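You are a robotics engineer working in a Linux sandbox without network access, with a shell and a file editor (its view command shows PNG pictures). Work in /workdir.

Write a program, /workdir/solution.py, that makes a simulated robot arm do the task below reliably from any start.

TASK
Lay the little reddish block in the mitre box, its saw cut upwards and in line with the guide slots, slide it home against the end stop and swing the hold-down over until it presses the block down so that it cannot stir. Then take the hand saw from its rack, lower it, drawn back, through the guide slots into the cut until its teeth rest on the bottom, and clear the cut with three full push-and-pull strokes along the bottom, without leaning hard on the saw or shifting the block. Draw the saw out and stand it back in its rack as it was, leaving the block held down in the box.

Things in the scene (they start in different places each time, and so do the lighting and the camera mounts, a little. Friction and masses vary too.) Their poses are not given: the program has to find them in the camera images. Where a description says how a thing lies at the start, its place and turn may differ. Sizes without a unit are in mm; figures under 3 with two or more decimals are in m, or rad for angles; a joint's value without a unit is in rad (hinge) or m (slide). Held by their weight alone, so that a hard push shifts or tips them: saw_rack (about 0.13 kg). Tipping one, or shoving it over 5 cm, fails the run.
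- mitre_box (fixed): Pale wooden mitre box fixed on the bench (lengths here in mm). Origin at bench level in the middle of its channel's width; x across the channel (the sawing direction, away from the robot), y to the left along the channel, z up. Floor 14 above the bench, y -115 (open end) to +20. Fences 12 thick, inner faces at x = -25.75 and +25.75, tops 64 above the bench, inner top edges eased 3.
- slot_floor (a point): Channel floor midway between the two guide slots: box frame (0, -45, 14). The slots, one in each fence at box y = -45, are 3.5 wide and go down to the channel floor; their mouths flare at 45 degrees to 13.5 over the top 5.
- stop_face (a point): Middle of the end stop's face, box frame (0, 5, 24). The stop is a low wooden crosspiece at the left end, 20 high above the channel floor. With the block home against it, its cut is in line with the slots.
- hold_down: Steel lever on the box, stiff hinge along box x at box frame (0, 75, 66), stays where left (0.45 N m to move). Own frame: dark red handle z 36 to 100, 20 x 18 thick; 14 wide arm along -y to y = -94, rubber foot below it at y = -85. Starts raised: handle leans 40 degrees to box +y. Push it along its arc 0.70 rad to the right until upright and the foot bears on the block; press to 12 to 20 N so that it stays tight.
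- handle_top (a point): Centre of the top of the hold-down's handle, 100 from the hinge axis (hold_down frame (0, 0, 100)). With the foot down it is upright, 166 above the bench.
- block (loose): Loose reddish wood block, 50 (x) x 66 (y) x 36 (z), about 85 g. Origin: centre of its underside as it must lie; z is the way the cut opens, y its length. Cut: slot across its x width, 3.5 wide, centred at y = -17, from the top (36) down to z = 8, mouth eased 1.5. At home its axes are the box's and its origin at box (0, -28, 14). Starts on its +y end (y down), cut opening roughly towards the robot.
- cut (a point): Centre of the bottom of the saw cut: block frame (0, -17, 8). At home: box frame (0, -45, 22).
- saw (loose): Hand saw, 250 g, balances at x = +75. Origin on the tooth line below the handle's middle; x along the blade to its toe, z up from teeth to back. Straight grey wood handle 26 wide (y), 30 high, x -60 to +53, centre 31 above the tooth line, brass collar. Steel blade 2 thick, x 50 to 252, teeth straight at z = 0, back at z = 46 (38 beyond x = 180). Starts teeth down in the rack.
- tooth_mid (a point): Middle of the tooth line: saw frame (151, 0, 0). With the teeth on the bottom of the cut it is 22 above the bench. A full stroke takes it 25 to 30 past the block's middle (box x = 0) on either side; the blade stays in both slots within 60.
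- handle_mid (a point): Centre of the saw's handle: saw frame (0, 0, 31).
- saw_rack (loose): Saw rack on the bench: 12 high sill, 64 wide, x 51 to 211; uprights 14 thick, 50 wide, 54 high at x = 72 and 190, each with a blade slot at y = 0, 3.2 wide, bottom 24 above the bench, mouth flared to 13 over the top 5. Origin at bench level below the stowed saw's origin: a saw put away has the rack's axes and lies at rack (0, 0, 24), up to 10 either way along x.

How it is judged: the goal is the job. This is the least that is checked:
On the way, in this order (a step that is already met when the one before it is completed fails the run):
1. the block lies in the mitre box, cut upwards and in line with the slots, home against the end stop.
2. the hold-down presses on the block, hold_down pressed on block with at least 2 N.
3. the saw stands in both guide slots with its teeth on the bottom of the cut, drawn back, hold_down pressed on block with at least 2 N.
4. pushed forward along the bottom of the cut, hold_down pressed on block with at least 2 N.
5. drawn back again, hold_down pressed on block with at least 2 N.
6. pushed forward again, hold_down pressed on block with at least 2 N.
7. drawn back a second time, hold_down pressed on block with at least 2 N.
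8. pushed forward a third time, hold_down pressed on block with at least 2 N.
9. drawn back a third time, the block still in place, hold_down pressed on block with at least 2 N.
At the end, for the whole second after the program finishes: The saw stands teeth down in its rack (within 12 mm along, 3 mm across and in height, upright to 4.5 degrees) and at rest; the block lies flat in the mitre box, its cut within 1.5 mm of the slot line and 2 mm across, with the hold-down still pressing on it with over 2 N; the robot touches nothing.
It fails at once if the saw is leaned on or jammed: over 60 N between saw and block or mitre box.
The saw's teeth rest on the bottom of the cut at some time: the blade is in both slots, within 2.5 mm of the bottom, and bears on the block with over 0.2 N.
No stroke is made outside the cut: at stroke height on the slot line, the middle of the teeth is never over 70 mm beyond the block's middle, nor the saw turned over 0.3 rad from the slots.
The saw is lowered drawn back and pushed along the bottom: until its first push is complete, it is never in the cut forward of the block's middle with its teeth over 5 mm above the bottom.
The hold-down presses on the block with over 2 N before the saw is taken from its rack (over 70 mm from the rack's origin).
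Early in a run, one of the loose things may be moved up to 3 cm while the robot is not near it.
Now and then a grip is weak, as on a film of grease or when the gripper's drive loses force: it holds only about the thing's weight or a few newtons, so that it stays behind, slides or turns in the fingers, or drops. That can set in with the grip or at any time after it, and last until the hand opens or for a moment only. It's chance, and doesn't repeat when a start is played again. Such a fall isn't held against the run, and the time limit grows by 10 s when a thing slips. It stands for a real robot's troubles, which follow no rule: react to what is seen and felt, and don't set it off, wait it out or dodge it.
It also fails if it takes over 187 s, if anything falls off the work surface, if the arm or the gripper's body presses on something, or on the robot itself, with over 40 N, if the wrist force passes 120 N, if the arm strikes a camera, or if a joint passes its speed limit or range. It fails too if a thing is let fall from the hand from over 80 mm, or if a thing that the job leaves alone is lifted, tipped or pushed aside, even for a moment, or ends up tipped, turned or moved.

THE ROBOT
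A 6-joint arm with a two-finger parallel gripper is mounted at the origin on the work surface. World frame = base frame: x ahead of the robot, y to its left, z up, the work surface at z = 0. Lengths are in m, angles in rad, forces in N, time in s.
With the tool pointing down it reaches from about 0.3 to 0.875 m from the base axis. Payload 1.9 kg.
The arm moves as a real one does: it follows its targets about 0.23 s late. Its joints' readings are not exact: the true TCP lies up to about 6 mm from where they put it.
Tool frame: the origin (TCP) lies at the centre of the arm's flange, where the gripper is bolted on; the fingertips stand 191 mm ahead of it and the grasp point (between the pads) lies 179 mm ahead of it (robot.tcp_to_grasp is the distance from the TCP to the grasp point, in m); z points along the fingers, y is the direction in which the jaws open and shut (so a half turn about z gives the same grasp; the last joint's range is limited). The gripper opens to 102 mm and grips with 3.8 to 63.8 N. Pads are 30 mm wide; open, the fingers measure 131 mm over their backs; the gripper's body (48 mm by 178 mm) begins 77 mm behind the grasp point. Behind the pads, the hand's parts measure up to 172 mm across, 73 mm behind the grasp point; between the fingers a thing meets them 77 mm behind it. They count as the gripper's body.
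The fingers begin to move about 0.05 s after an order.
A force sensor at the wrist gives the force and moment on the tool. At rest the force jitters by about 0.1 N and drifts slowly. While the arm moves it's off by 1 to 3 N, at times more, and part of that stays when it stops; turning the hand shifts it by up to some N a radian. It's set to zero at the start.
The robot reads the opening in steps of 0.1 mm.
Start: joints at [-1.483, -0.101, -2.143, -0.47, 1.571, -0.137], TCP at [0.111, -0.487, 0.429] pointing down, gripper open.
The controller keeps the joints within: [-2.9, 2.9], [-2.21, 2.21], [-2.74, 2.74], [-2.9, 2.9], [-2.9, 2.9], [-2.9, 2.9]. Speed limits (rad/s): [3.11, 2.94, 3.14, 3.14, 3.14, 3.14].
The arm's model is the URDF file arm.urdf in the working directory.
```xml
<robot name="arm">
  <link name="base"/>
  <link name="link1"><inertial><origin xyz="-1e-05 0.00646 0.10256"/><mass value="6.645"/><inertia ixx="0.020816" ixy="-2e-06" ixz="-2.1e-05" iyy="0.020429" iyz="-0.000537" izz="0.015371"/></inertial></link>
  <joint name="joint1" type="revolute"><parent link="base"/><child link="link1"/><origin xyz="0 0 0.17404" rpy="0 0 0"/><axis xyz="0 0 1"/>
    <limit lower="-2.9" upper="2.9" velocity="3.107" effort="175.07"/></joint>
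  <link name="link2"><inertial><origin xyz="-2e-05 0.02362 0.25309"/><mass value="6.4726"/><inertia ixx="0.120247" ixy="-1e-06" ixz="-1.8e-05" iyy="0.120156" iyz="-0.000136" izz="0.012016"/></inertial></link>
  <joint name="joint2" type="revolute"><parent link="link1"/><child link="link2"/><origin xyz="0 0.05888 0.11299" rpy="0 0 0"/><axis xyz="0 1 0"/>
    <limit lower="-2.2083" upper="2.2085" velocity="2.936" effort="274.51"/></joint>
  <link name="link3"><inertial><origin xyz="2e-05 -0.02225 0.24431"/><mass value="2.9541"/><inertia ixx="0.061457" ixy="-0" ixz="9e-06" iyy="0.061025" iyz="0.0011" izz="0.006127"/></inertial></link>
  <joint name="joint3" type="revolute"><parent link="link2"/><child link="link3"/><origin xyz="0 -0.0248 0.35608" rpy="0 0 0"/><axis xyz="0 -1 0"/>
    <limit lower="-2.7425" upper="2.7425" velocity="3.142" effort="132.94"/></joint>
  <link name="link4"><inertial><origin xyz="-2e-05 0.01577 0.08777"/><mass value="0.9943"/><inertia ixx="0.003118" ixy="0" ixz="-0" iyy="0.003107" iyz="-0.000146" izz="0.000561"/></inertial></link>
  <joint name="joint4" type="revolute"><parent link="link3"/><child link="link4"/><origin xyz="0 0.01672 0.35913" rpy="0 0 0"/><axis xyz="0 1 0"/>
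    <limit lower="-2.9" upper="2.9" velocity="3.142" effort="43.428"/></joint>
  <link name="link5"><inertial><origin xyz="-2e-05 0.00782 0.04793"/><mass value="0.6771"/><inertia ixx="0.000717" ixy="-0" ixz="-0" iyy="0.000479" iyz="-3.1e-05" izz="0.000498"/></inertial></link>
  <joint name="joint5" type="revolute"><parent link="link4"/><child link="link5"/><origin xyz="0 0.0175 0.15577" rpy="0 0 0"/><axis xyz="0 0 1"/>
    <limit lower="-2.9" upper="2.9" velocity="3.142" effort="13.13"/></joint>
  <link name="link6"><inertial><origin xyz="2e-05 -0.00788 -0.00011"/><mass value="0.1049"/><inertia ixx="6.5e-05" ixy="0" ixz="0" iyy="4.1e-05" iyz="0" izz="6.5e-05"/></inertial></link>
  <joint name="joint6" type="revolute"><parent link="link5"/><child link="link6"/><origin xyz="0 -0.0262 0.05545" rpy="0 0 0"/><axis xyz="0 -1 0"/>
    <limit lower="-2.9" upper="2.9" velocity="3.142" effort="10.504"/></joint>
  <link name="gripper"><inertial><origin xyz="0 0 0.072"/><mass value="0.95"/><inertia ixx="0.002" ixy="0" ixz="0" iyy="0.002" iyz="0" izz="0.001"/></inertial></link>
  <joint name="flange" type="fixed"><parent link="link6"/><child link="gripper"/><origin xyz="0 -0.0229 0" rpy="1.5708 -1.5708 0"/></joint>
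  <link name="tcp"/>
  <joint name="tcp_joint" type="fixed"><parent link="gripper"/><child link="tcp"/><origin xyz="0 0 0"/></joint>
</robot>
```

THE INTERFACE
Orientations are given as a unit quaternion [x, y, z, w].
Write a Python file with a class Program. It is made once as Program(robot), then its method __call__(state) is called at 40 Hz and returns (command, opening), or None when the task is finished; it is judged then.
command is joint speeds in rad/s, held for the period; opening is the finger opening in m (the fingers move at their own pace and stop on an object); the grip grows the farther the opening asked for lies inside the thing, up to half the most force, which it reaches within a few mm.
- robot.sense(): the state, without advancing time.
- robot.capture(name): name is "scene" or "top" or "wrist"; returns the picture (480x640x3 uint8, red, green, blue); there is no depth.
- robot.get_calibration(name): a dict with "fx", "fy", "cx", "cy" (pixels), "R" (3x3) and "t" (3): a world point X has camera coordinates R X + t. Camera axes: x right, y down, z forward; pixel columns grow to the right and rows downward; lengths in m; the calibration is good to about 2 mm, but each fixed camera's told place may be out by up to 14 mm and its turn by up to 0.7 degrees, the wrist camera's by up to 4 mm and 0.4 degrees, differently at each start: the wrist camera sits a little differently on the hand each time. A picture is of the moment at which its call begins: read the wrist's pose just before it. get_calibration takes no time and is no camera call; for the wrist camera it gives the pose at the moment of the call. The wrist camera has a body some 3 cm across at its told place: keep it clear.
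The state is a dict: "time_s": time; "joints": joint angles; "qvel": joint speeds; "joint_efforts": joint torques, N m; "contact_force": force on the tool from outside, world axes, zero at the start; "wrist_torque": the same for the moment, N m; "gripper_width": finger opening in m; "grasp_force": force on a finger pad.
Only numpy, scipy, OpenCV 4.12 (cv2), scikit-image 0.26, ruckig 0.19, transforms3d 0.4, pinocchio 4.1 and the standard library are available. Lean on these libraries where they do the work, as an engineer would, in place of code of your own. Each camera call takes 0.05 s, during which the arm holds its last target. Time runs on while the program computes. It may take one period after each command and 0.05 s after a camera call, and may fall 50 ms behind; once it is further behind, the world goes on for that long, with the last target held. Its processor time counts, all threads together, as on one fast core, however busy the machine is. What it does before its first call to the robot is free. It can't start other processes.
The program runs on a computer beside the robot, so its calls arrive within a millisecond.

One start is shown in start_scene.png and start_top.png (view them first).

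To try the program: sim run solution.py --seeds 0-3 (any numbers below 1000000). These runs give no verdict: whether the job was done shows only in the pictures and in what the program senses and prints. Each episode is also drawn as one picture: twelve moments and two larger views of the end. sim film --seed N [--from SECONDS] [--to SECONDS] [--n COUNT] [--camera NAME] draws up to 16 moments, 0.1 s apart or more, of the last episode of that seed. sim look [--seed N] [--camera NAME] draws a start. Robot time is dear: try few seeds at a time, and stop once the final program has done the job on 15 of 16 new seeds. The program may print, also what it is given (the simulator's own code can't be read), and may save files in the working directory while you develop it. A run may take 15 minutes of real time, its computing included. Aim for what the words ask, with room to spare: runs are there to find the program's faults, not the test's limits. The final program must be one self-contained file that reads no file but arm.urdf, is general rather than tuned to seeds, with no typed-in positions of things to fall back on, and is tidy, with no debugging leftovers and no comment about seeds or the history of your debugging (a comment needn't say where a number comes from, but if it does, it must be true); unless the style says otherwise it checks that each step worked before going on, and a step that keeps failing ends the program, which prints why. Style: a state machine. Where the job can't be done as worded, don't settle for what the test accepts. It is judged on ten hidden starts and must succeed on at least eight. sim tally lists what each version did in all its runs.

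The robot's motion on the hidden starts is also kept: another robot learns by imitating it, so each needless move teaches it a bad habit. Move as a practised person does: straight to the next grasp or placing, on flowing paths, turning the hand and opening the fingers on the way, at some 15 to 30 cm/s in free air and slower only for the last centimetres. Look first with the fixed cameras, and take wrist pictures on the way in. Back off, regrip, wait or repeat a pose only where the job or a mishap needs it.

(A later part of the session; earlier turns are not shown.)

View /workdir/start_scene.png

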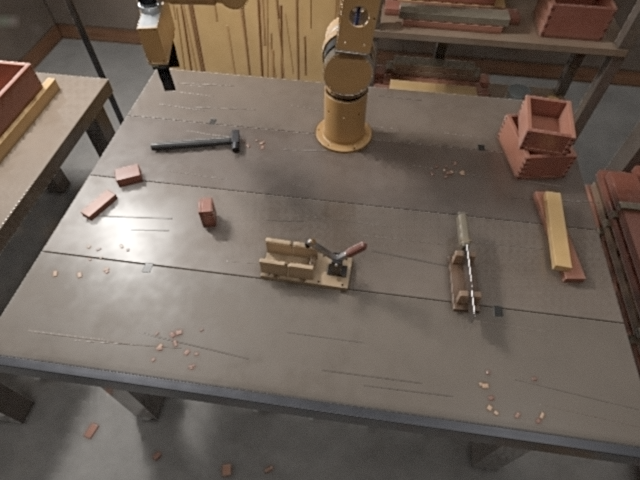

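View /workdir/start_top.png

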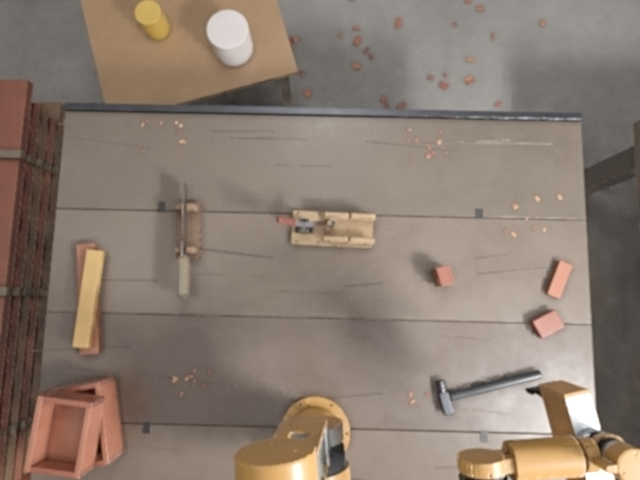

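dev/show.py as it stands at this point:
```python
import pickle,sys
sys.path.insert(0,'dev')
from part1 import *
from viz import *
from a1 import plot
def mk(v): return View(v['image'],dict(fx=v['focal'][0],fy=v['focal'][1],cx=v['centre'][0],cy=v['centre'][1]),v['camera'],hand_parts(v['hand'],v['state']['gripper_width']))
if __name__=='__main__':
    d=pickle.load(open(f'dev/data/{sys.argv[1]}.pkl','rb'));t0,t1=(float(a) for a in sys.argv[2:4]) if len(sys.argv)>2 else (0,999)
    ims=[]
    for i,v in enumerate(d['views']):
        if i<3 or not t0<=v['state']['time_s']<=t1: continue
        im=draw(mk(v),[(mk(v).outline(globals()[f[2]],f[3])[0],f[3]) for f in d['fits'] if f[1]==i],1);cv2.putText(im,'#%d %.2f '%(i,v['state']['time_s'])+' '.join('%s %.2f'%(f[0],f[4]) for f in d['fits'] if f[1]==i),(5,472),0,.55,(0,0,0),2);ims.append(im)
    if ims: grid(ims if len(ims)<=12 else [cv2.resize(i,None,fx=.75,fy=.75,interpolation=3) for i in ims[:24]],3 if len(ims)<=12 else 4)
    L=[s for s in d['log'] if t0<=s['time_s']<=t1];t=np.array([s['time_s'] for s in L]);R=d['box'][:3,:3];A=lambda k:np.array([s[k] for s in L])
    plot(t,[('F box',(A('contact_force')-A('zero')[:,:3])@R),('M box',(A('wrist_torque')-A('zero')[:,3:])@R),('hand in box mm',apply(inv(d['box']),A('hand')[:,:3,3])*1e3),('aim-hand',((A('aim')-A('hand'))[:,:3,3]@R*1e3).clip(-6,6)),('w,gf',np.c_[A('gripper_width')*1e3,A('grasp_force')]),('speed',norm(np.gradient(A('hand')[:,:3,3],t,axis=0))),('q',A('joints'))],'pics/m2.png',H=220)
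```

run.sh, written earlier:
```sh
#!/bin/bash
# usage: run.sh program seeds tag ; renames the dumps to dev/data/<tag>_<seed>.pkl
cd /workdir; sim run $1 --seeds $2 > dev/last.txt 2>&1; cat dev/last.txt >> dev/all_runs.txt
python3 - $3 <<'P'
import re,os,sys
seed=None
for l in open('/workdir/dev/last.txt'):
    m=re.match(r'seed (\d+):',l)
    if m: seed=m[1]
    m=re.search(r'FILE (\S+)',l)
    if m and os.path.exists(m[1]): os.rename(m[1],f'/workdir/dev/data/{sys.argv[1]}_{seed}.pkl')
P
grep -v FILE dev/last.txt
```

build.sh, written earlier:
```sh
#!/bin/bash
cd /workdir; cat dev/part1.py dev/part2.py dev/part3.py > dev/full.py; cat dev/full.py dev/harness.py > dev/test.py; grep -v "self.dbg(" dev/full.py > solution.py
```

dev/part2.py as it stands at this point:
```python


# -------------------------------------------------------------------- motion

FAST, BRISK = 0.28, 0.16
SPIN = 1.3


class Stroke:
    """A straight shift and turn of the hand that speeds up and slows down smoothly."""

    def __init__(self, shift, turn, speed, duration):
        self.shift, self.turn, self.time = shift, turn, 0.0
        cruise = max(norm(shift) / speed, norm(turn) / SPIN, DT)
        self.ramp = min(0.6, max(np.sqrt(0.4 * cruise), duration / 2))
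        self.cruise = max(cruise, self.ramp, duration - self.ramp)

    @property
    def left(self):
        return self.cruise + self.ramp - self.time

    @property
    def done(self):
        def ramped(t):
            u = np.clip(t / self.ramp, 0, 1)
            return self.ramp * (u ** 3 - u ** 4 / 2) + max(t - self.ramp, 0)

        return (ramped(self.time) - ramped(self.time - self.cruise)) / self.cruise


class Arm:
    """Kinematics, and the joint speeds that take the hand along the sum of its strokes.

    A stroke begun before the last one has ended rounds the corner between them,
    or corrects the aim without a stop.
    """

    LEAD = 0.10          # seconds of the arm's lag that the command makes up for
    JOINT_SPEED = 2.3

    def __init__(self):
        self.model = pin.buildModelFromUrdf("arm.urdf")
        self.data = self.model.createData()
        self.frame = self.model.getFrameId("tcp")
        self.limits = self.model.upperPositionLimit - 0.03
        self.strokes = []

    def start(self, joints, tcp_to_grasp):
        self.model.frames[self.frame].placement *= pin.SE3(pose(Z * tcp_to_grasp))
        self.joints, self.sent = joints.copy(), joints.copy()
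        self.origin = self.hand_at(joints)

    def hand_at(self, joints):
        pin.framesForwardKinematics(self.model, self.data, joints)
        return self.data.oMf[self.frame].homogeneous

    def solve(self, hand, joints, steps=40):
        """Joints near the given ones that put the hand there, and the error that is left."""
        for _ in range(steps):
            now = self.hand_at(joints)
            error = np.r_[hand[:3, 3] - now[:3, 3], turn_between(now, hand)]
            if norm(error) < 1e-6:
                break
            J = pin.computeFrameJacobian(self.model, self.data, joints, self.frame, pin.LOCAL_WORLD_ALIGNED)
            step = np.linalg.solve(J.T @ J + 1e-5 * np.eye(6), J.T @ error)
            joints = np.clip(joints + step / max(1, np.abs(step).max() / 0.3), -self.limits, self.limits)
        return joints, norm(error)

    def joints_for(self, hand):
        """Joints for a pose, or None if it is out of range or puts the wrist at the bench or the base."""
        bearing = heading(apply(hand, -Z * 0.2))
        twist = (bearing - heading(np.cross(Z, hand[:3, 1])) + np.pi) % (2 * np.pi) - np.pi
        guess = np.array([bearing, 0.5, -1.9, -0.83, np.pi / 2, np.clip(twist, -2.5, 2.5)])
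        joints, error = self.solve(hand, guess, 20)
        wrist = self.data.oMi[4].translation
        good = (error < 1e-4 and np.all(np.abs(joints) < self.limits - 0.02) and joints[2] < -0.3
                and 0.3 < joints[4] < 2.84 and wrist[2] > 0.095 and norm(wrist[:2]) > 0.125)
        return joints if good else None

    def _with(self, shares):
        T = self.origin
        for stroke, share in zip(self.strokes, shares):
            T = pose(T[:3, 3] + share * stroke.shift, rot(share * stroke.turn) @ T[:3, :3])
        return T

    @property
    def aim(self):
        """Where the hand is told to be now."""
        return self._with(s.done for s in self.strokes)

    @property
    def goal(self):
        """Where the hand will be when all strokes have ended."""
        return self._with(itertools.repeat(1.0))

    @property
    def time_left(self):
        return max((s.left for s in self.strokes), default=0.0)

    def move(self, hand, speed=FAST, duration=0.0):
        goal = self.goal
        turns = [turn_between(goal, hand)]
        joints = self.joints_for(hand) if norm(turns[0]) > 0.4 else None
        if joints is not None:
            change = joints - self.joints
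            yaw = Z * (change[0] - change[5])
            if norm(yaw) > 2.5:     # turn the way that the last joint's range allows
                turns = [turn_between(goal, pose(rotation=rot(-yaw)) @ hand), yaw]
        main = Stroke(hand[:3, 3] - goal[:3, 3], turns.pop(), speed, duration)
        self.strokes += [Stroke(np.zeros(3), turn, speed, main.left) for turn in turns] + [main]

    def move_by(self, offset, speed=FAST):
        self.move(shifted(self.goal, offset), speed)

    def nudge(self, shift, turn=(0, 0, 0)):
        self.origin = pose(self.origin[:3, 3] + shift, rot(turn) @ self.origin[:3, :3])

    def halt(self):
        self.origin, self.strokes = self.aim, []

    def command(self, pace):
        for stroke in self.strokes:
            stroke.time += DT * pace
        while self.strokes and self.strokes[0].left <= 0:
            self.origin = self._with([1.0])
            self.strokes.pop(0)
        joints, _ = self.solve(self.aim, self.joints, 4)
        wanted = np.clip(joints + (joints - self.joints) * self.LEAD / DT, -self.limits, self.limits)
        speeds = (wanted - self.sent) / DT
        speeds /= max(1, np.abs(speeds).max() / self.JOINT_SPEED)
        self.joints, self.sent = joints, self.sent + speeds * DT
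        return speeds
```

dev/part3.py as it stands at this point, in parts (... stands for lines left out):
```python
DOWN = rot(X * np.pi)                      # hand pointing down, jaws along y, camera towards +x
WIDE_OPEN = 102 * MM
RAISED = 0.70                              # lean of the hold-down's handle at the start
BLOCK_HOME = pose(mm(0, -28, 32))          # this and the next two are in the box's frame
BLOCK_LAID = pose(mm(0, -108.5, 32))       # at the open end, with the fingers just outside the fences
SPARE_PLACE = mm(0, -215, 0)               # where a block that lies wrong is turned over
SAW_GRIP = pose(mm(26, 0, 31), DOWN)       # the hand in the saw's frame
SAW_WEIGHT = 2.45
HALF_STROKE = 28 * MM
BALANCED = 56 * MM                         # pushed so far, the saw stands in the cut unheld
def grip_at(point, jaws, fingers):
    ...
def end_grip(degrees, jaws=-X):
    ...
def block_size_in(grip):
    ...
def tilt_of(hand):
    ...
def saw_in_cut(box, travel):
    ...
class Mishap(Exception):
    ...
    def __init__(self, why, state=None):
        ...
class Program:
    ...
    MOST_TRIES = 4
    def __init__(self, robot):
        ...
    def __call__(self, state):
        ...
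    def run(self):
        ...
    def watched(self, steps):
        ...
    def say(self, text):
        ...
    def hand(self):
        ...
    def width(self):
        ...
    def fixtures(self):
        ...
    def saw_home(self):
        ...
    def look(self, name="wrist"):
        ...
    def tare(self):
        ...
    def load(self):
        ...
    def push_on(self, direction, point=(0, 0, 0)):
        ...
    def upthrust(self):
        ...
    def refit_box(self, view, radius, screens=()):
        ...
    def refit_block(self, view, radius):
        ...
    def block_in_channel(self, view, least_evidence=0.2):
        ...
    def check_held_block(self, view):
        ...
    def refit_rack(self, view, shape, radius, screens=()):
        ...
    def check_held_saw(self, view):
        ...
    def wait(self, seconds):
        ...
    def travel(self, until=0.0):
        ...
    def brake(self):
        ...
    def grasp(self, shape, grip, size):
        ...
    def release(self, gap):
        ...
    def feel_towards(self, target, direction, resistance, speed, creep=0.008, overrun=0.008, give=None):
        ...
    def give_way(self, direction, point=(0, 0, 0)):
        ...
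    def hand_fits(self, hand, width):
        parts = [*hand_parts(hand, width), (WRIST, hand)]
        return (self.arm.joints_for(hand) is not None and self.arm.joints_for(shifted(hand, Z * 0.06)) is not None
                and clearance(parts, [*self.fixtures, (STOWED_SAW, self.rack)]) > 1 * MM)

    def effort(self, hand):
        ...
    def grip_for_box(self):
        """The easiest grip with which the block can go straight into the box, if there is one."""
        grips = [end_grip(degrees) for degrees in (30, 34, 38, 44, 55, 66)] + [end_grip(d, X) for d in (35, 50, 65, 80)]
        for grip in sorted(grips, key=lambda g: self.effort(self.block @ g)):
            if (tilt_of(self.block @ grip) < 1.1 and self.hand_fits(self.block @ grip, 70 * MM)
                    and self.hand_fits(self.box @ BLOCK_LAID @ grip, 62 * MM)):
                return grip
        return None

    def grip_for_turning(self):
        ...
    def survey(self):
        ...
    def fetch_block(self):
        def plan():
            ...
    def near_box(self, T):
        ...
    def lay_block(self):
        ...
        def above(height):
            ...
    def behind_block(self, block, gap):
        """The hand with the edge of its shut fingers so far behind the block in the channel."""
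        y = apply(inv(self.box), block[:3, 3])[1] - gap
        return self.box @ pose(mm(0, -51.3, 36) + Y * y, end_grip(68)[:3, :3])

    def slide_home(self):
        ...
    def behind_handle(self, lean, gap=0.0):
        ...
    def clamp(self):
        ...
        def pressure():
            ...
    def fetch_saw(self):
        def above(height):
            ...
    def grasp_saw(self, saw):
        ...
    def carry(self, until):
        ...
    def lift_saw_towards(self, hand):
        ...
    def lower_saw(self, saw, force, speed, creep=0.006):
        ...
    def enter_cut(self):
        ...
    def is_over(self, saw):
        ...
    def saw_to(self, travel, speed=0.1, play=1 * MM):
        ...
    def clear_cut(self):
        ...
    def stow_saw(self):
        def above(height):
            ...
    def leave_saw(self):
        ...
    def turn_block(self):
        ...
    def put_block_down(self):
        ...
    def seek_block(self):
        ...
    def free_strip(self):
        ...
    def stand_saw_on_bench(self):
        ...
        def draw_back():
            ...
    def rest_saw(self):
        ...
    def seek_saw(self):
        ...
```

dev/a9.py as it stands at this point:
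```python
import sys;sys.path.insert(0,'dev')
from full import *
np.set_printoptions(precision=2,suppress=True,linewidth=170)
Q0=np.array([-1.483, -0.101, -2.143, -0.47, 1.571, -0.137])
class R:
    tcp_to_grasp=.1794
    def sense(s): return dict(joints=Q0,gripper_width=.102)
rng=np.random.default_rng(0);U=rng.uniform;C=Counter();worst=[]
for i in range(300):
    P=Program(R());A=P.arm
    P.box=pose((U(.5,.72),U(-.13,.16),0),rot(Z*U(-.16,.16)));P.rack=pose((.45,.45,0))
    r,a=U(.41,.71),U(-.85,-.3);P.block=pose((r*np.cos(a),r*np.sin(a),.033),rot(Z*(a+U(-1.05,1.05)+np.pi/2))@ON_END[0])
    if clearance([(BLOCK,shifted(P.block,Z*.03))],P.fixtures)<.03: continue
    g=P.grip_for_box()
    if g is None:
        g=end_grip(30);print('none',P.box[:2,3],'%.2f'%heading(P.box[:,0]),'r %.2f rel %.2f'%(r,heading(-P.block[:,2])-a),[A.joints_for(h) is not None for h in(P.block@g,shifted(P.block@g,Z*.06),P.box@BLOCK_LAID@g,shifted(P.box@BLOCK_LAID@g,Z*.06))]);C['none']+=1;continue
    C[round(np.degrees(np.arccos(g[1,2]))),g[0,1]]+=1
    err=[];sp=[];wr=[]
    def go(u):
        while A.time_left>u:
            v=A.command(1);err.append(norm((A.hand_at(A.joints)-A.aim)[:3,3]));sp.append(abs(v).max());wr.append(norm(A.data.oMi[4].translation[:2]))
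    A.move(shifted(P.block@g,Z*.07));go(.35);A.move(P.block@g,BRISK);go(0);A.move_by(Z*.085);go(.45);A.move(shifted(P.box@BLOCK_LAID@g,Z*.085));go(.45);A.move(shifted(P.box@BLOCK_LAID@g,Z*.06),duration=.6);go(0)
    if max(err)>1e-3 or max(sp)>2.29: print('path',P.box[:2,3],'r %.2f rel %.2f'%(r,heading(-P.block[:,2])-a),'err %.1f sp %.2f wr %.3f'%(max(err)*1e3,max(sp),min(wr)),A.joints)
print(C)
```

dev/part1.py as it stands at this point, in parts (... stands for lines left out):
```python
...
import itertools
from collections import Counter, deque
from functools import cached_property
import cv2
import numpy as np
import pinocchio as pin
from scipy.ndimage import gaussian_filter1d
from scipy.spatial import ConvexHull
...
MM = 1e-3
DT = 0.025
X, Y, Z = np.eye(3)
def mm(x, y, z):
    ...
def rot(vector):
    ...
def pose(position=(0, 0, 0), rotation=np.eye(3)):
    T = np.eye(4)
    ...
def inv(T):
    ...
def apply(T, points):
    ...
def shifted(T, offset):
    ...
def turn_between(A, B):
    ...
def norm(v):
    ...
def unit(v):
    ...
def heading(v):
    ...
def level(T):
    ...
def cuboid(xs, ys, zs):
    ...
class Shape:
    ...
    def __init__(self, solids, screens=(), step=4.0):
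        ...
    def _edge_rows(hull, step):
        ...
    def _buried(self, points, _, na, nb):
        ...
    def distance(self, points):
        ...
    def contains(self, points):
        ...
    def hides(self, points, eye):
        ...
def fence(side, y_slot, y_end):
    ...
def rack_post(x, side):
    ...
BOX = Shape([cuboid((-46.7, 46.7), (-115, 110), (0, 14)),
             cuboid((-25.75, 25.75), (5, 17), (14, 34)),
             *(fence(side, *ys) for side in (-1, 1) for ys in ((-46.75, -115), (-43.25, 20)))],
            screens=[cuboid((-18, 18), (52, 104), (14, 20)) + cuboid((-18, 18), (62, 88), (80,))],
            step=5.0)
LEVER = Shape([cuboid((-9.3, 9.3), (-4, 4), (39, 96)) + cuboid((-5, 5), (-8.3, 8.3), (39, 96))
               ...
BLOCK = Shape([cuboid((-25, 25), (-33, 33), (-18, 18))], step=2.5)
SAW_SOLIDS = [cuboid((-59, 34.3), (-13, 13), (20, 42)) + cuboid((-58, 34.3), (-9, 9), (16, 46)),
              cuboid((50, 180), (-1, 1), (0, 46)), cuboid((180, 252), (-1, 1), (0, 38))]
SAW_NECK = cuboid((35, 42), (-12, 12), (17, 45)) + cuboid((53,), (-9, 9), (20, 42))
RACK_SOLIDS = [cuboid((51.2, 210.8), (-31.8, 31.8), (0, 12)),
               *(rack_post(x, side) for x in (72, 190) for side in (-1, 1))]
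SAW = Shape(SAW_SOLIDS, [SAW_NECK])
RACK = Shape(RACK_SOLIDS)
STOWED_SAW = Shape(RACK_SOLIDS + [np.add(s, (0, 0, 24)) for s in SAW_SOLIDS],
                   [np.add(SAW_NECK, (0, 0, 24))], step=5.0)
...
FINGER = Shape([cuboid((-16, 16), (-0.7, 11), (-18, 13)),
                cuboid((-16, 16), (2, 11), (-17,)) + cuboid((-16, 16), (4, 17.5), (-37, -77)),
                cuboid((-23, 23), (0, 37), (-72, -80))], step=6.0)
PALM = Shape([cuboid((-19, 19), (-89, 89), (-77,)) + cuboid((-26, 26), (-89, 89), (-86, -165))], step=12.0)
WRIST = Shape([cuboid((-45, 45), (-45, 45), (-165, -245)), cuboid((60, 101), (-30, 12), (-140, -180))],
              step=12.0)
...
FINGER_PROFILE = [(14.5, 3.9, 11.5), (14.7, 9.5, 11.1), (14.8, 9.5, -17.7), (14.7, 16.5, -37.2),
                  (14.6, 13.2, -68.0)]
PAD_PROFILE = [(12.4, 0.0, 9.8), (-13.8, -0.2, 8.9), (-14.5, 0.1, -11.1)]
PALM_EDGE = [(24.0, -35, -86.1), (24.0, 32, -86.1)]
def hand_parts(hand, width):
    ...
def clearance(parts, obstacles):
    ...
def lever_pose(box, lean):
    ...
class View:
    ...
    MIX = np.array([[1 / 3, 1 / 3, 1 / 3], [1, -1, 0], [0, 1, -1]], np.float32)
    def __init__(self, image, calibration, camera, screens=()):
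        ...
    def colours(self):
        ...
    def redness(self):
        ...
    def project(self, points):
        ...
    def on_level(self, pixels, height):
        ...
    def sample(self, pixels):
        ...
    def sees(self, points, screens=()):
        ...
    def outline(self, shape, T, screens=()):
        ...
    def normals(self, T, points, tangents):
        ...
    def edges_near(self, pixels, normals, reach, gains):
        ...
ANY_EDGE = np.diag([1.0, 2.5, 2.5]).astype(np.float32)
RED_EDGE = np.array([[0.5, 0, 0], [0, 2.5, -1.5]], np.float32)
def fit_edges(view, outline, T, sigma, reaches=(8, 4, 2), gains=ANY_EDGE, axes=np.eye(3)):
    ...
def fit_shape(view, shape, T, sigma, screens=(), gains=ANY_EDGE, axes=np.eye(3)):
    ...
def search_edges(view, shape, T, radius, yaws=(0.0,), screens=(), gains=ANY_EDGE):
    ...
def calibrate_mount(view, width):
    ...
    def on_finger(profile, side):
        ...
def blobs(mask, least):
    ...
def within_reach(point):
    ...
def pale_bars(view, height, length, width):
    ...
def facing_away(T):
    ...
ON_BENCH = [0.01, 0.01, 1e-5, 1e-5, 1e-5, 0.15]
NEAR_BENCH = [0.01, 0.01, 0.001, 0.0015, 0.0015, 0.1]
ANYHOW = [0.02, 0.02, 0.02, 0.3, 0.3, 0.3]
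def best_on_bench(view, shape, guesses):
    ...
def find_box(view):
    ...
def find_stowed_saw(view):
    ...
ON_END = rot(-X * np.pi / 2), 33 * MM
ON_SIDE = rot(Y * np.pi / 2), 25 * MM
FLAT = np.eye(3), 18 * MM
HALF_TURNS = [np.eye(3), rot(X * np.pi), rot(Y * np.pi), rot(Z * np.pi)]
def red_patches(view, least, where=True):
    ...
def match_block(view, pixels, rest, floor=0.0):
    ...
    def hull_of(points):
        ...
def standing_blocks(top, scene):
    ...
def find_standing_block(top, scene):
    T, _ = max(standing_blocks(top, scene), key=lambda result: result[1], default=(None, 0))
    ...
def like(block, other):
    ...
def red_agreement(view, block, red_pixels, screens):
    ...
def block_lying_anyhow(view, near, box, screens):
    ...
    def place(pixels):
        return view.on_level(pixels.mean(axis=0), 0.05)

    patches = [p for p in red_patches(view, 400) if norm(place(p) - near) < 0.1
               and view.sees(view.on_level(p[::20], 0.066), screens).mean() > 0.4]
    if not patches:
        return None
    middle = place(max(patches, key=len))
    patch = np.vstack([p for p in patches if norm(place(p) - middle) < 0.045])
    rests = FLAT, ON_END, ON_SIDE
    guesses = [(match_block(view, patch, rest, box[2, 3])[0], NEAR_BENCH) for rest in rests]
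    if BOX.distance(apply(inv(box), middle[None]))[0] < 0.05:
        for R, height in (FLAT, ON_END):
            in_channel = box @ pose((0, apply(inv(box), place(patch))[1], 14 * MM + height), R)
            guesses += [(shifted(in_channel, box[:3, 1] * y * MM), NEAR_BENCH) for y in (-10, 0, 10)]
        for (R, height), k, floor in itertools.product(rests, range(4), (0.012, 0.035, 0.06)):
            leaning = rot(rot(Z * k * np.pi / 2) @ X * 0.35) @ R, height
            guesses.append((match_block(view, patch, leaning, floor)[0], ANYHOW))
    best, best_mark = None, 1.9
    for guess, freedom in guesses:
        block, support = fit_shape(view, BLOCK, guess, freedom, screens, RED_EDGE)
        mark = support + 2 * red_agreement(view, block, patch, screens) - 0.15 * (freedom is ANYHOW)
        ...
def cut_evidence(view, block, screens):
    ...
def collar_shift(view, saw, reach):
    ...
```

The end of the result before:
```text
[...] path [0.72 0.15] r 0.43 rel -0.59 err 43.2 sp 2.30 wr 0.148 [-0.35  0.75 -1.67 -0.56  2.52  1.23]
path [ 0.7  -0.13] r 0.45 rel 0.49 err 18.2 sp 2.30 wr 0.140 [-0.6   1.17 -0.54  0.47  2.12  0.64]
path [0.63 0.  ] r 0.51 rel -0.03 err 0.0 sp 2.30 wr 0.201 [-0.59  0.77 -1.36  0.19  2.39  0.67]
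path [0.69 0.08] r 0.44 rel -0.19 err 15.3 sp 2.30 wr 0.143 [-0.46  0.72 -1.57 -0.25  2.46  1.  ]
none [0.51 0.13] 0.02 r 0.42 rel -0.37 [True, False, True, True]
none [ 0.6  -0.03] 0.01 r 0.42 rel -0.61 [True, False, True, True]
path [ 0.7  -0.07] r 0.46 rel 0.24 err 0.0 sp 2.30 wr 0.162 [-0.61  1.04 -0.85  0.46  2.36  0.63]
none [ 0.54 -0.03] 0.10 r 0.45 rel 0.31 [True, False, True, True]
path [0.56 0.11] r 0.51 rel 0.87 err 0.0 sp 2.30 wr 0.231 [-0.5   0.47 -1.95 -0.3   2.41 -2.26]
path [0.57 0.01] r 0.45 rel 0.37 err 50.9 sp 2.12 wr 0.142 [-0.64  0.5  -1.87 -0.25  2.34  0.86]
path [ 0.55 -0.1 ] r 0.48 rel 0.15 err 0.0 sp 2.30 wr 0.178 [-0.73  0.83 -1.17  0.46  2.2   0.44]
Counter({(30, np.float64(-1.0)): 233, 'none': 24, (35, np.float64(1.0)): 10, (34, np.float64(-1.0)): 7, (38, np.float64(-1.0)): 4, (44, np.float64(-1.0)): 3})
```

```bash
cd /workdir; python3 - <<'E'
s=open('dev/part2.py').read()
a=s.index("    def solve");b=s.index("    def joints_for")
s=s[:a]+'''    def solve(self, hand, joints, steps):
        """Joints near the given ones that put the hand there, and the error that is left.

        Rather than fold the elbow against its stop, the hand swings a little wide of the base.
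        """
        for _ in range(steps):
            now = self.hand_at(joints)
            fold = max(self.FOLDED - joints[2], 0.0)
            error = np.r_[hand[:3, 3] - now[:3, 3], turn_between(now, hand), 4 * fold ** 2]
            if norm(error) < 1e-6:
                break
            J = pin.computeFrameJacobian(self.model, self.data, joints, self.frame, pin.LOCAL_WORLD_ALIGNED)
            J = np.vstack([J, (0, 0, 8 * fold, 0, 0, 0)])
            step = np.linalg.solve(J.T @ J + 1e-5 * np.eye(6), J.T @ error)
            joints = np.clip(joints + step / max(1, np.abs(step).max() / 0.3), -self.limits, self.limits)
        return joints, norm(error[:6])

'''+s[b:]
s=s.replace("error < 1e-4 and","error < 5e-4 and").replace("    JOINT_SPEED = 2.3\n","    FOLDED = -2.61       # elbow angle beyond which the hand starts to swing wide\n    EASY_SPEED, TOP_SPEED = 1.8, 2.6\n")
s=s.replace("        self.strokes = []\n\n","        self.strokes, self.ease = [], 1.0\n        self.joints = self.sent = self.origin = None\n\n")
s=s.replace("stroke.time += DT * pace","stroke.time += DT * pace * self.ease").replace("self.JOINT_SPEED","self.TOP_SPEED")
s=s.replace("        wanted = np.clip(joints","        haste = np.abs(joints - self.joints).max() / DT / self.EASY_SPEED\n        self.ease = np.clip(self.ease + 0.2 * (1 - haste), 0.3, 1.0)\n        wanted = np.clip(joints")
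open('dev/part2.py','w').write(s)
s=open('dev/part3.py').read()
s=s.replace("shifted(hand, Z * 0.06)","shifted(hand, Z * 0.015)")
s=s.replace("key=lambda g: self.effort(self.block @ g)):","key=lambda g: self.effort(self.block @ g) + 0.3 * g[0, 1]):")
s=s.replace('''        return self.box @ pose(mm(0, -51.3, 36) + Y * y, end_grip(68)[:3, :3])''','''        jaws = X if self.arm.goal[:3, 1] @ self.box[:3, 0] > 0.9 else -X
        return self.box @ pose(mm(0, -51.3, 36) + Y * y, end_grip(68, jaws)[:3, :3])''')
open('dev/part3.py','w').write(s)
s=open('dev/a9.py').read()
s=s.replace("max(err)>1e-3 or max(sp)>2.29","max(err)>15e-3 or max(sp)>2.5").replace("Z*.06),P","Z*.015),P")
open('dev/a9.py','w').write(s)
E
dev/build.sh; python3 dev/a9.py
cat > dev/a10.py <<'E'
import sys,glob,time;sys.path.insert(0,'dev')
from show import *
np.set_printoptions(precision=1,suppress=True,linewidth=170)
for fn in sys.argv[1:]:
    d=pickle.load(open(f'dev/data/{fn}.pkl','rb'));B=d['box']
    for f in d['fits']:
        if f[0].startswith('found'):
            t=time.time();T=block_lying_anyhow(mk(d['views'][f[1]]),f[3][:3,3],B,[(BOX,B),(LEVER,lever_pose(B,.7))])
            if T is None: print(fn,None);continue
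            E=inv(B)@like(T,B);print(fn,E[:3,3]*1e3,np.degrees(pin.log3(E[:3,:3].copy())),round(time.time()-t,2))
E
python3 dev/a10.py r_4 r_5 r_7
```

```text
none [ 0.64 -0.05] -0.15 r 0.41 rel 0.87 [False, False, True, True]
path [ 0.69 -0.12] r 0.46 rel 0.09 err 26.3 sp 2.19 wr 0.163 [-0.65  1.32 -0.28  0.83  2.28  0.52]
path [ 0.57 -0.01] r 0.45 rel 0.31 err 37.5 sp 2.18 wr 0.137 [-0.67  0.5  -1.85 -0.21  2.33  0.83]
none [0.54 0.14] -0.04 r 0.44 rel 0.90 [False, False, True, True]
path [0.51 0.08] r 0.42 rel -1.02 err 38.2 sp 2.10 wr 0.162 [-0.52  0.38 -2.02 -0.33  2.23  0.84]
path [0.67 0.02] r 0.43 rel -0.91 err 32.7 sp 2.17 wr 0.163 [-0.49  0.92 -1.06  0.31  2.3   0.65]
path [ 0.71 -0.09] r 0.43 rel -0.15 err 37.2 sp 2.60 wr 0.128 [-0.59  1.28 -0.35  0.71  2.25  0.58]
none [0.63 0.04] 0.15 r 0.43 rel 0.51 [False, False, True, True]
path [ 0.63 -0.1 ] r 0.43 rel -0.15 err 36.9 sp 2.60 wr 0.132 [-0.7   0.85 -1.17  0.29  2.28  0.62]
path [ 0.67 -0.  ] r 0.45 rel -0.46 err 25.7 sp 2.36 wr 0.163 [-0.55  0.89 -1.14  0.31  2.38  0.65]
none [ 0.71 -0.07] 0.00 r 0.42 rel 0.81 [False, False, True, True]
none [0.66 0.06] 0.04 r 0.43 rel 0.16 [False, False, True, True]
path [0.59 0.16] r 0.46 rel 0.41 err 24.7 sp 2.11 wr 0.152 [-0.36  0.61 -1.67 -0.1   2.39  0.8 ]
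path [ 0.63 -0.07] r 0.44 rel -0.22 err 25.7 sp 2.60 wr 0.149 [-0.63  1.04 -0.8   0.61  2.24  0.47]
path [ 0.61 -0.01] r 0.47 rel -0.71 err 17.8 sp 1.80 wr 0.167 [-0.64  0.65 -1.61 -0.    2.44  0.75]
path [ 0.62 -0.06] r 0.46 rel 0.08 err 19.1 sp 2.24 wr 0.162 [-0.64  0.92 -1.03  0.48  2.27  0.51]
path [0.55 0.07] r 0.47 rel 0.36 err 23.4 sp 2.01 wr 0.164 [-0.54  0.59 -1.67  0.09  2.37  0.63]
path [0.61 0.11] r 0.43 rel -0.65 err 29.4 sp 2.51 wr 0.153 [-0.47  0.56 -1.84 -0.33  2.45  0.95]
none [0.69 0.13] -0.14 r 0.41 rel -0.21 [False, False, True, True]
path [ 0.71 -0.12] r 0.42 rel -0.59 err 46.0 sp 2.60 wr 0.134 [-0.67  0.94 -1.06  0.15  2.32  0.81]
path [ 0.66 -0.01] r 0.47 rel -0.63 err 18.2 sp 1.99 wr 0.168 [-0.58  0.86 -1.19  0.28  2.38  0.65]
path [0.51 0.16] r 0.45 rel -0.51 err 29.7 sp 2.29 wr 0.164 [-0.44  0.46 -1.91 -0.08  2.41  0.7 ]
path [ 0.63 -0.07] r 0.41 rel -0.71 err 29.8 sp 2.60 wr 0.137 [-0.63  0.82 -1.22  0.2   2.24  0.66]
none [0.54 0.01] 0.16 r 0.41 rel -0.35 [False, False, True, True]
none [ 0.67 -0.04] 0.11 r 0.41 rel -0.42 [False, False, True, True]
none [0.68 0.09] -0.08 r 0.42 rel -0.19 [False, False, True, True]
path [0.58 0.11] r 0.44 rel -0.44 err 29.5 sp 2.58 wr 0.145 [-0.46  0.54 -1.81 -0.2   2.41  0.84]
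none [ 0.63 -0.12] -0.05 r 0.41 rel 0.23 [False, False, True, True]
path [ 0.64 -0.11] r 0.45 rel -0.21 err 28.8 sp 2.46 wr 0.153 [-0.67  1.07 -0.75  0.62  2.25  0.49]
none [0.61 0.06] -0.04 r 0.42 rel 0.05 [False, False, True, True]
none [0.56 0.1 ] -0.07 r 0.43 rel 0.63 [False, False, True, True]
none [ 0.64 -0.03] 0.02 r 0.42 rel 0.75 [False, False, True, True]
path [ 0.51 -0.05] r 0.42 rel -0.66 err 37.7 sp 2.45 wr 0.142 [-0.78  0.46 -1.85 -0.09  2.25  0.69]
none [0.52 0.14] -0.11 r 0.44 rel 0.35 [False, False, True, True]
path [0.56 0.09] r 0.45 rel 0.78 err 27.1 sp 2.02 wr 0.140 [-0.44  0.38 -2.15 -0.77  2.15  1.22]
none [ 0.7  -0.13] 0.03 r 0.44 rel 0.97 [False, False, True, True]
none [ 0.62 -0.02] 0.03 r 0.42 rel 0.08 [False, False, True, True]
none [ 0.56 -0.02] 0.11 r 0.41 rel -0.35 [False, False, True, True]
none [ 0.61 -0.07] -0.07 r 0.42 rel -0.16 [False, False, True, True]
path [0.63 0.11] r 0.43 rel -0.40 err 31.2 sp 2.55 wr 0.143 [-0.46  0.59 -1.82 -0.37  2.46  1.  ]
path [ 0.7  -0.04] r 0.42 rel -0.82 err 40.4 sp 2.49 wr 0.149 [-0.56  0.87 -1.19  0.06  2.33  0.84]
path [0.51 0.06] r 0.43 rel -0.57 err 40.3 sp 2.56 wr 0.146 [-0.55  0.54 -1.71  0.08  2.26  0.59]
none [0.51 0.06] -0.16 r 0.43 rel 0.15 [False, False, True, True]
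path [0.72 0.15] r 0.43 rel -0.59 err 34.5 sp 2.47 wr 0.151 [-0.35  0.75 -1.67 -0.56  2.52  1.23]
path [ 0.7  -0.13] r 0.45 rel 0.49 err 23.9 sp 2.44 wr 0.140 [-0.6   1.17 -0.54  0.47  2.12  0.64]
path [0.69 0.08] r 0.44 rel -0.19 err 20.6 sp 2.32 wr 0.148 [-0.47  0.74 -1.52 -0.15  2.52  0.93]
none [ 0.55 -0.06] 0.04 r 0.45 rel 0.87 [False, False, True, True]
path [0.51 0.13] r 0.42 rel -0.37 err 48.6 sp 2.58 wr 0.131 [-0.48  0.41 -2.01 -0.23  2.38  0.79]
path [ 0.6  -0.03] r 0.42 rel -0.61 err 57.0 sp 2.54 wr 0.135 [-0.61  0.69 -1.48  0.04  2.27  0.71]
none [0.63 0.13] 0.06 r 0.44 rel 0.94 [False, False, True, True]
path [ 0.54 -0.03] r 0.45 rel 0.31 err 29.4 sp 2.22 wr 0.137 [-0.65  0.63 -1.54  0.12  2.19  0.59]
path [0.57 0.01] r 0.45 rel 0.37 err 32.6 sp 1.92 wr 0.150 [-0.65  0.52 -1.82 -0.16  2.38  0.79]
Counter({(30, np.float64(-1.0)): 238, 'none': 21, (34, np.float64(-1.0)): 12, (38, np.float64(-1.0)): 7, (44, np.float64(-1.0)): 2, (55, np.float64(-1.0)): 1})
r_4 [  -0.  -107.7   31.6] [0.  0.  0.5] 0.48
r_4 [  -0.  -107.7   31.6] [ 0.  -0.   0.4] 0.47
r_4 [  -0.  -107.7   31.6] [0.  0.  0.4] 0.46
r_5 [  -0.4 -107.    41.2] [20.7 -0.3 -0.1] 0.46
r_5 [  -0.4 -107.5   31.6] [ 0.  -0.  -0.1] 0.46
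r_7 [  -0.6 -106.3   32.2] [-0. -0.  1.] 0.46
r_7 [  -0.5 -106.3   32.3] [-0. -0.  1.] 0.46
r_7 [  -0.5 -106.3   32.3] [-0. -0.  1.] 0.46
r_7 [  0.7 -97.   32.5] [-0.  -0.  -0.1] 0.45
r_7 [  0.1 -97.2  32. ] [-0.   0.   1.6] 0.5
```

```bash
cd /workdir; python3 - <<'E'
s=open('dev/part2.py').read()
s=s.replace("joints[2] < -0.3\n","joints[2] < -0.65\n")
s=s.replace('''            J = np.vstack([J, (0, 0, 8 * fold, 0, 0, 0)])
            step = np.linalg.solve(J.T @ J + 1e-5 * np.eye(6), J.T @ error)''','''            J = np.vstack([J, (0, 0, 8 * fold, 0, 0, 0)])
            weighted = J.T * (1, 1, 6, 1, 1, 1, 1)
            step = np.linalg.solve(weighted @ J + 1e-5 * np.eye(6), weighted @ error)''')
open('dev/part2.py','w').write(s)
s=open('dev/part1.py').read()
s=s.replace("0.15 * (freedom is ANYHOW)","0.3 * (freedom is ANYHOW)").replace("None, 1.9","None, 1.7")
open('dev/part1.py','w').write(s)
s=open('dev/a9.py').read()
s=s.replace("    def go(u):","    cl=[1];hold=False;cb=[1]\n    def go(u):").replace("wr.append(norm(A.data.oMi[4].translation[:2]))","""wr.append(norm(A.data.oMi[4].translation[:2]));H=A.hand_at(A.joints)
            if hold and (H@inv(g))[2,3]>.055: cl.append(clearance([(BLOCK,H@inv(g)),*hand_parts(H,.05),(WRIST,H)],P.fixtures))
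            if not hold and H[2,3]<.13: cb.append(clearance([*hand_parts(H,.07),(WRIST,H)],[(BLOCK,P.block),*P.fixtures]))""").replace("A.move_by(Z*.085);go(.45)","hold=True;A.move_by(Z*.085);go(.3 if P.near_box(P.block) else .45)")
s=s.replace("max(err)>15e-3 or max(sp)>2.5","min(cl)<.008 or min(cb)<.005 or max(err)>.05").replace("A.joints)\nprint","min(cl)*1e3,min(cb)*1e3)\nprint").replace("U(.41,.71)","U(.43,.71)")
open('dev/a9.py','w').write(s)
E
dev/build.sh; python3 dev/a9.py; dev/run.sh dev/test.py 4,5,7,18 r | grep -v "collar.* 0.00 \["
```

```text
none [ 0.64 -0.05] -0.15 r 0.43 rel 0.87 [False, False, True, True]
none [ 0.71 -0.09] 0.12 r 0.45 rel -0.15 [True, True, False, False]
none [ 0.71 -0.07] 0.00 r 0.44 rel 0.81 [False, False, True, True]
none [ 0.71 -0.11] 0.09 r 0.56 rel -0.28 [True, True, False, False]
none [ 0.63 -0.12] -0.05 r 0.43 rel 0.23 [False, False, True, True]
none [ 0.64 -0.03] 0.02 r 0.44 rel 0.75 [False, False, True, True]
none [ 0.62 -0.02] 0.03 r 0.43 rel 0.08 [False, False, True, True]
none [ 0.7  -0.13] 0.15 r 0.47 rel 0.49 [True, True, False, False]
Counter({(30, np.float64(-1.0)): 253, (34, np.float64(-1.0)): 11, 'none': 8, (38, np.float64(-1.0)): 3, (44, np.float64(-1.0)): 2})
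seed 4: ran (36.9 s)
  peaks (forces smoothed over 0.04 s; joint_speed as a share of its limit): {'wrist_N': 19.36, 'joint_speed': 0.51}
  printed:
      0.00 s  survey
           0.17 mount 0.89 [-0.529  0.579 -3.398]
      0.17 s  fetch_block
           1.90 block      0.77 [ 571.4 -249.    32.9] [-82.64 -42.24  42.22]
           2.35 block      0.63 [ 571.4 -249.2   32.7] [-82.67 -42.15  42.12]
      3.75 s  lay_block
           5.33 held       0.84 [ 0.  -0.   0.2] [-0.13  0.    0.  ]
           5.33 box        0.68 [647.3 -10.3   0.5] [-0.04 -0.01 -7.58]
           5.88 held       0.86 [-0.1  0.9  0.2] [ 0.07  0.   -0.  ]
           5.88 box        0.65 [647.  -10.7   0.5] [-0.05 -0.02 -7.48]
           7.67 beyond 0.8
      7.83 s  slide_home
           8.65 chan 0.00  0.88 [   0.2 -107.8   32. ] [ 0.  -0.   0.1]
          10.60 beyond 0.7
     10.70 s  clamp
          12.60 box        0.64 [647.2 -11.    0.7] [-0.01  0.02 -7.4 ]
          12.60 chan 2.10  0.84 [  0.5 -27.7  32. ] [0.   0.   0.06]
          15.82 beyond -1.3
          15.93 press 18.7 [ 6.74  17.291 -4.239]
     16.10 s  fetch_saw
          17.23 rack       0.54 [488.  301.8   0.4] [ 0.04  0.   -5.83]
          17.80 rack       0.76 [488.3 301.8   0.6] [-0.    0.   -5.73]
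          17.80 offset 0.0047500000000000216
          18.65 collar 0.00025000000000002104
     18.65 s  enter_cut
          23.45 beyond -0.4
     23.45 s  clear_cut
     30.05 s  stow_saw
          32.62 rack       0.81 [488.4 301.8   1. ] [-0.01 -0.   -5.91]
          33.08 rack       0.82 [488.3 301.8   0.7] [-0.    0.01 -5.85]
          34.70 beyond -0.7
     34.70 s  leave_saw
          35.55 rack       0.73 [488.2 301.5   0.3] [ 0.    0.   -5.76]
          35.55 stowed 0.0005000000000000213 0.68 [ 5.1  0.  23.6] [-0.   -0.   -0.47]
     35.55 s  job done
seed 5: ran (36.15 s)
  peaks (forces smoothed over 0.04 s; joint_speed as a share of its limit): {'wrist_N': 17.49, 'joint_speed': 0.62}
  printed:
      0.00 s  survey
           0.17 mount 0.82 [-1.31   1.818 -1.297]
      0.17 s  fetch_block
           1.60 block      0.81 [ 408.8 -194.4   32.8] [-73.79 -61.74  61.73]
           2.05 block      0.84 [ 408.6 -194.7   32.8] [-73.69 -61.91  61.9 ]
      3.45 s  lay_block
           5.20 held       0.75 [-0.   0.4  0.3] [ 0.21  0.01 -0.  ]
           5.20 box        0.67 [675.7 -70.2   0.4] [-0.04  0.01 -4.05]
           5.75 held       0.71 [-0.   0.3  0.2] [ 0.14  0.   -0.  ]
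           5.75 box        0.64 [675.5 -71.    0.7] [-0.06 -0.01 -4.14]
           7.58 beyond 0.8
      7.72 s  slide_home
           8.47 chan 0.00  0.89 [   0.4 -108.4   31.9] [ 0.  -0.   0.1]
          10.43 beyond 0.6
     10.53 s  clamp
          12.43 box        0.71 [675.4 -70.9   0.6] [-0.    0.01 -3.84]
          12.43 chan 2.10  0.80 [  1. -28.  32.] [0.   0.   0.01]
          15.78 beyond -0.9
          15.88 press 18.6 [ 0.753 17.613 -0.372]
     16.05 s  fetch_saw
          16.88 rack       0.59 [503.7 148.3   0.6] [ 0.01 -0.   -7.89]
          17.45 rack       0.75 [503.7 149.2   0.1] [-0.    0.02 -8.21]
          17.45 offset -0.004999999999999987
          18.30 collar -0.0002499999999999794
     18.30 s  enter_cut
          22.90 beyond 0.4
     22.90 s  clear_cut
     29.50 s  stow_saw
          31.80 rack       0.74 [503.9 149.    0.6] [-0.01 -0.   -8.1 ]
          32.25 rack       0.71 [503.7 149.    0.4] [-0.    0.01 -8.05]
          33.95 beyond -0.0
     33.95 s  leave_saw
          34.80 rack       0.71 [503.7 148.9   0.3] [-0.    0.01 -8.06]
          34.80 stowed 0.00025000000000002104 0.68 [-4.8 -0.8 23.7] [ 0.   -0.   -0.13]
     34.80 s  job done
seed 7: ran (35.23 s)
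  peaks (forces smoothed over 0.04 s; joint_speed as a share of its limit): {'wrist_N': 21.42, 'joint_speed': 0.63}
  printed:
      0.00 s  survey
           0.17 mount 0.90 [ 0.848 -0.922  0.294]
      0.17 s  fetch_block
           1.27 block      0.83 [ 363.9 -284.4   33.1] [-83.5  -39.71  39.7 ]
           1.73 block      0.81 [ 365.6 -282.5   33.7] [-83.53 -39.61  39.61]
      3.12 s  lay_block
           4.72 held       0.87 [0.  0.9 0. ] [0.07 0.02 0.  ]
           4.72 box        0.61 [523.8  38.4   0.5] [-0.02 -0.02 -5.03]
           5.28 held       0.84 [-0.   1.4  0.1] [ 0.17  0.02 -0.  ]
           5.28 box        0.63 [523.7  38.2   0.5] [-0.04 -0.03 -4.98]
           7.03 beyond 0.4
      7.17 s  slide_home
           8.00 chan 0.00  0.89 [   0.2 -107.3   32. ] [ 0.   -0.    0.13]
           9.90 beyond 0.3
     10.00 s  clamp
          11.90 box        0.70 [523.6  37.4   0.3] [-0.    0.03 -4.68]
          11.90 chan 2.10  0.83 [  0.7 -27.6  32. ] [0.   0.   0.01]
          15.05 beyond -1.5
          15.15 press 20.0 [ 7.524 18.5   -7.029]
     15.30 s  fetch_saw
          15.90 rack       0.58 [466.5 236.5   0. ] [ 0.03 -0.    5.7 ]
          16.48 rack       0.76 [466.5 237.4   0. ] [ 0.   -0.01  5.26]
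          16.48 offset 0.0037500000000000207
          17.32 collar -0.0002499999999999794
     17.32 s  enter_cut
          21.93 beyond -0.8
     21.93 s  clear_cut
     28.52 s  stow_saw
          30.88 rack       0.84 [466.8 237.2   0.7] [-0.01 -0.02  5.23]
          31.32 rack       0.86 [466.5 237.3   0.4] [-0.   -0.    5.24]
          33.02 beyond -0.1
     33.02 s  leave_saw
          33.88 rack       0.76 [466.6 236.8   0.1] [ 0.   -0.01  5.39]
          33.88 stowed 0.00025000000000002104 0.75 [ 4.7  0.1 23.3] [-0.01 -0.   -0.3 ]
     33.88 s  job done
seed 18: ran (22.25 s, 0.53 s of it while the program computed)
  peaks (forces smoothed over 0.04 s; joint_speed as a share of its limit): {'wrist_N': 7.57, 'joint_speed': 0.43}
  printed:
      0.00 s  survey
           0.17 mount 0.86 [-1.211 -4.029  1.541]
      0.17 s  fetch_block
           1.98 block      0.24 [ 563.7 -175.2   33. ] [-86.23 -30.38  30.38]
           2.42 block      0.83 [ 552.3 -177.4   32.5] [-88.45 -19.32  19.33]
      3.98 s  lay_block
           5.40 held       0.80 [-0.  -1.  -0.5] [ 0.02 -0.01  0.  ]
           5.40 box        0.60 [674.3 -54.9   1. ] [-0.02  0.02 -7.67]
           5.95 held       0.91 [-0.1  0.3 -0.5] [ 0.22  0.   -0.  ]
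           5.95 box        0.65 [673.6 -55.5   0.2] [-0.05 -0.01 -7.62]
           7.58 beyond -0.4
      7.72 s  slide_home
           8.55 chan 1.26  0.90 [   0.3 -108.8   32. ] [-0.   -0.    0.19]
          10.53 beyond 0.9
     10.62 s  clamp
          12.53 box        0.64 [672.8 -54.5  -0.5] [ 0.01  0.05 -7.07]
          12.53 chan 2.10  0.30 [  0.4 -27.9  32. ] [0.   0.   0.03]
     12.53 s  the cut is not in line with the slots
     12.78 s  seek_block
          14.12 box        0.71 [673.3 -55.4   0.7] [ 0.    0.   -7.44]
          14.12 found [ 1.26   0.     0.    -0.444] 0.00 [ -3.8 -27.6  31.7] [ 0.01  0.   -0.13]
     16.06 s  slide_home
          16.78 chan 0.00  0.30 [  0.4 -28.5  32. ] [ 0.   -0.    0.06]
     16.78 s  the block does not lie cut up in the channel
     17.03 s  seek_block
          20.58 box        0.70 [673.1 -55.2   0.5] [ 0.    0.03 -7.32]
          20.58 found [ 1.969 -0.01   0.28  -0.695] 0.00 [ -4.3 -27.7  31.8] [ 0.    0.   -0.32]
     20.58 s  fetch_block
     20.58 s  the block lies where the hand cannot take it
     20.58 s  giving up in fetch_block: the block lies where the hand cannot take it
seed 4 drawn, picture: /workdir/pics/film_39_4.png
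seed 5 drawn, picture: /workdir/pics/film_39_5.png
seed 7 drawn, picture: /workdir/pics/film_39_7.png
seed 18 drawn, picture: /workdir/pics/film_39_18.png
4 run
```

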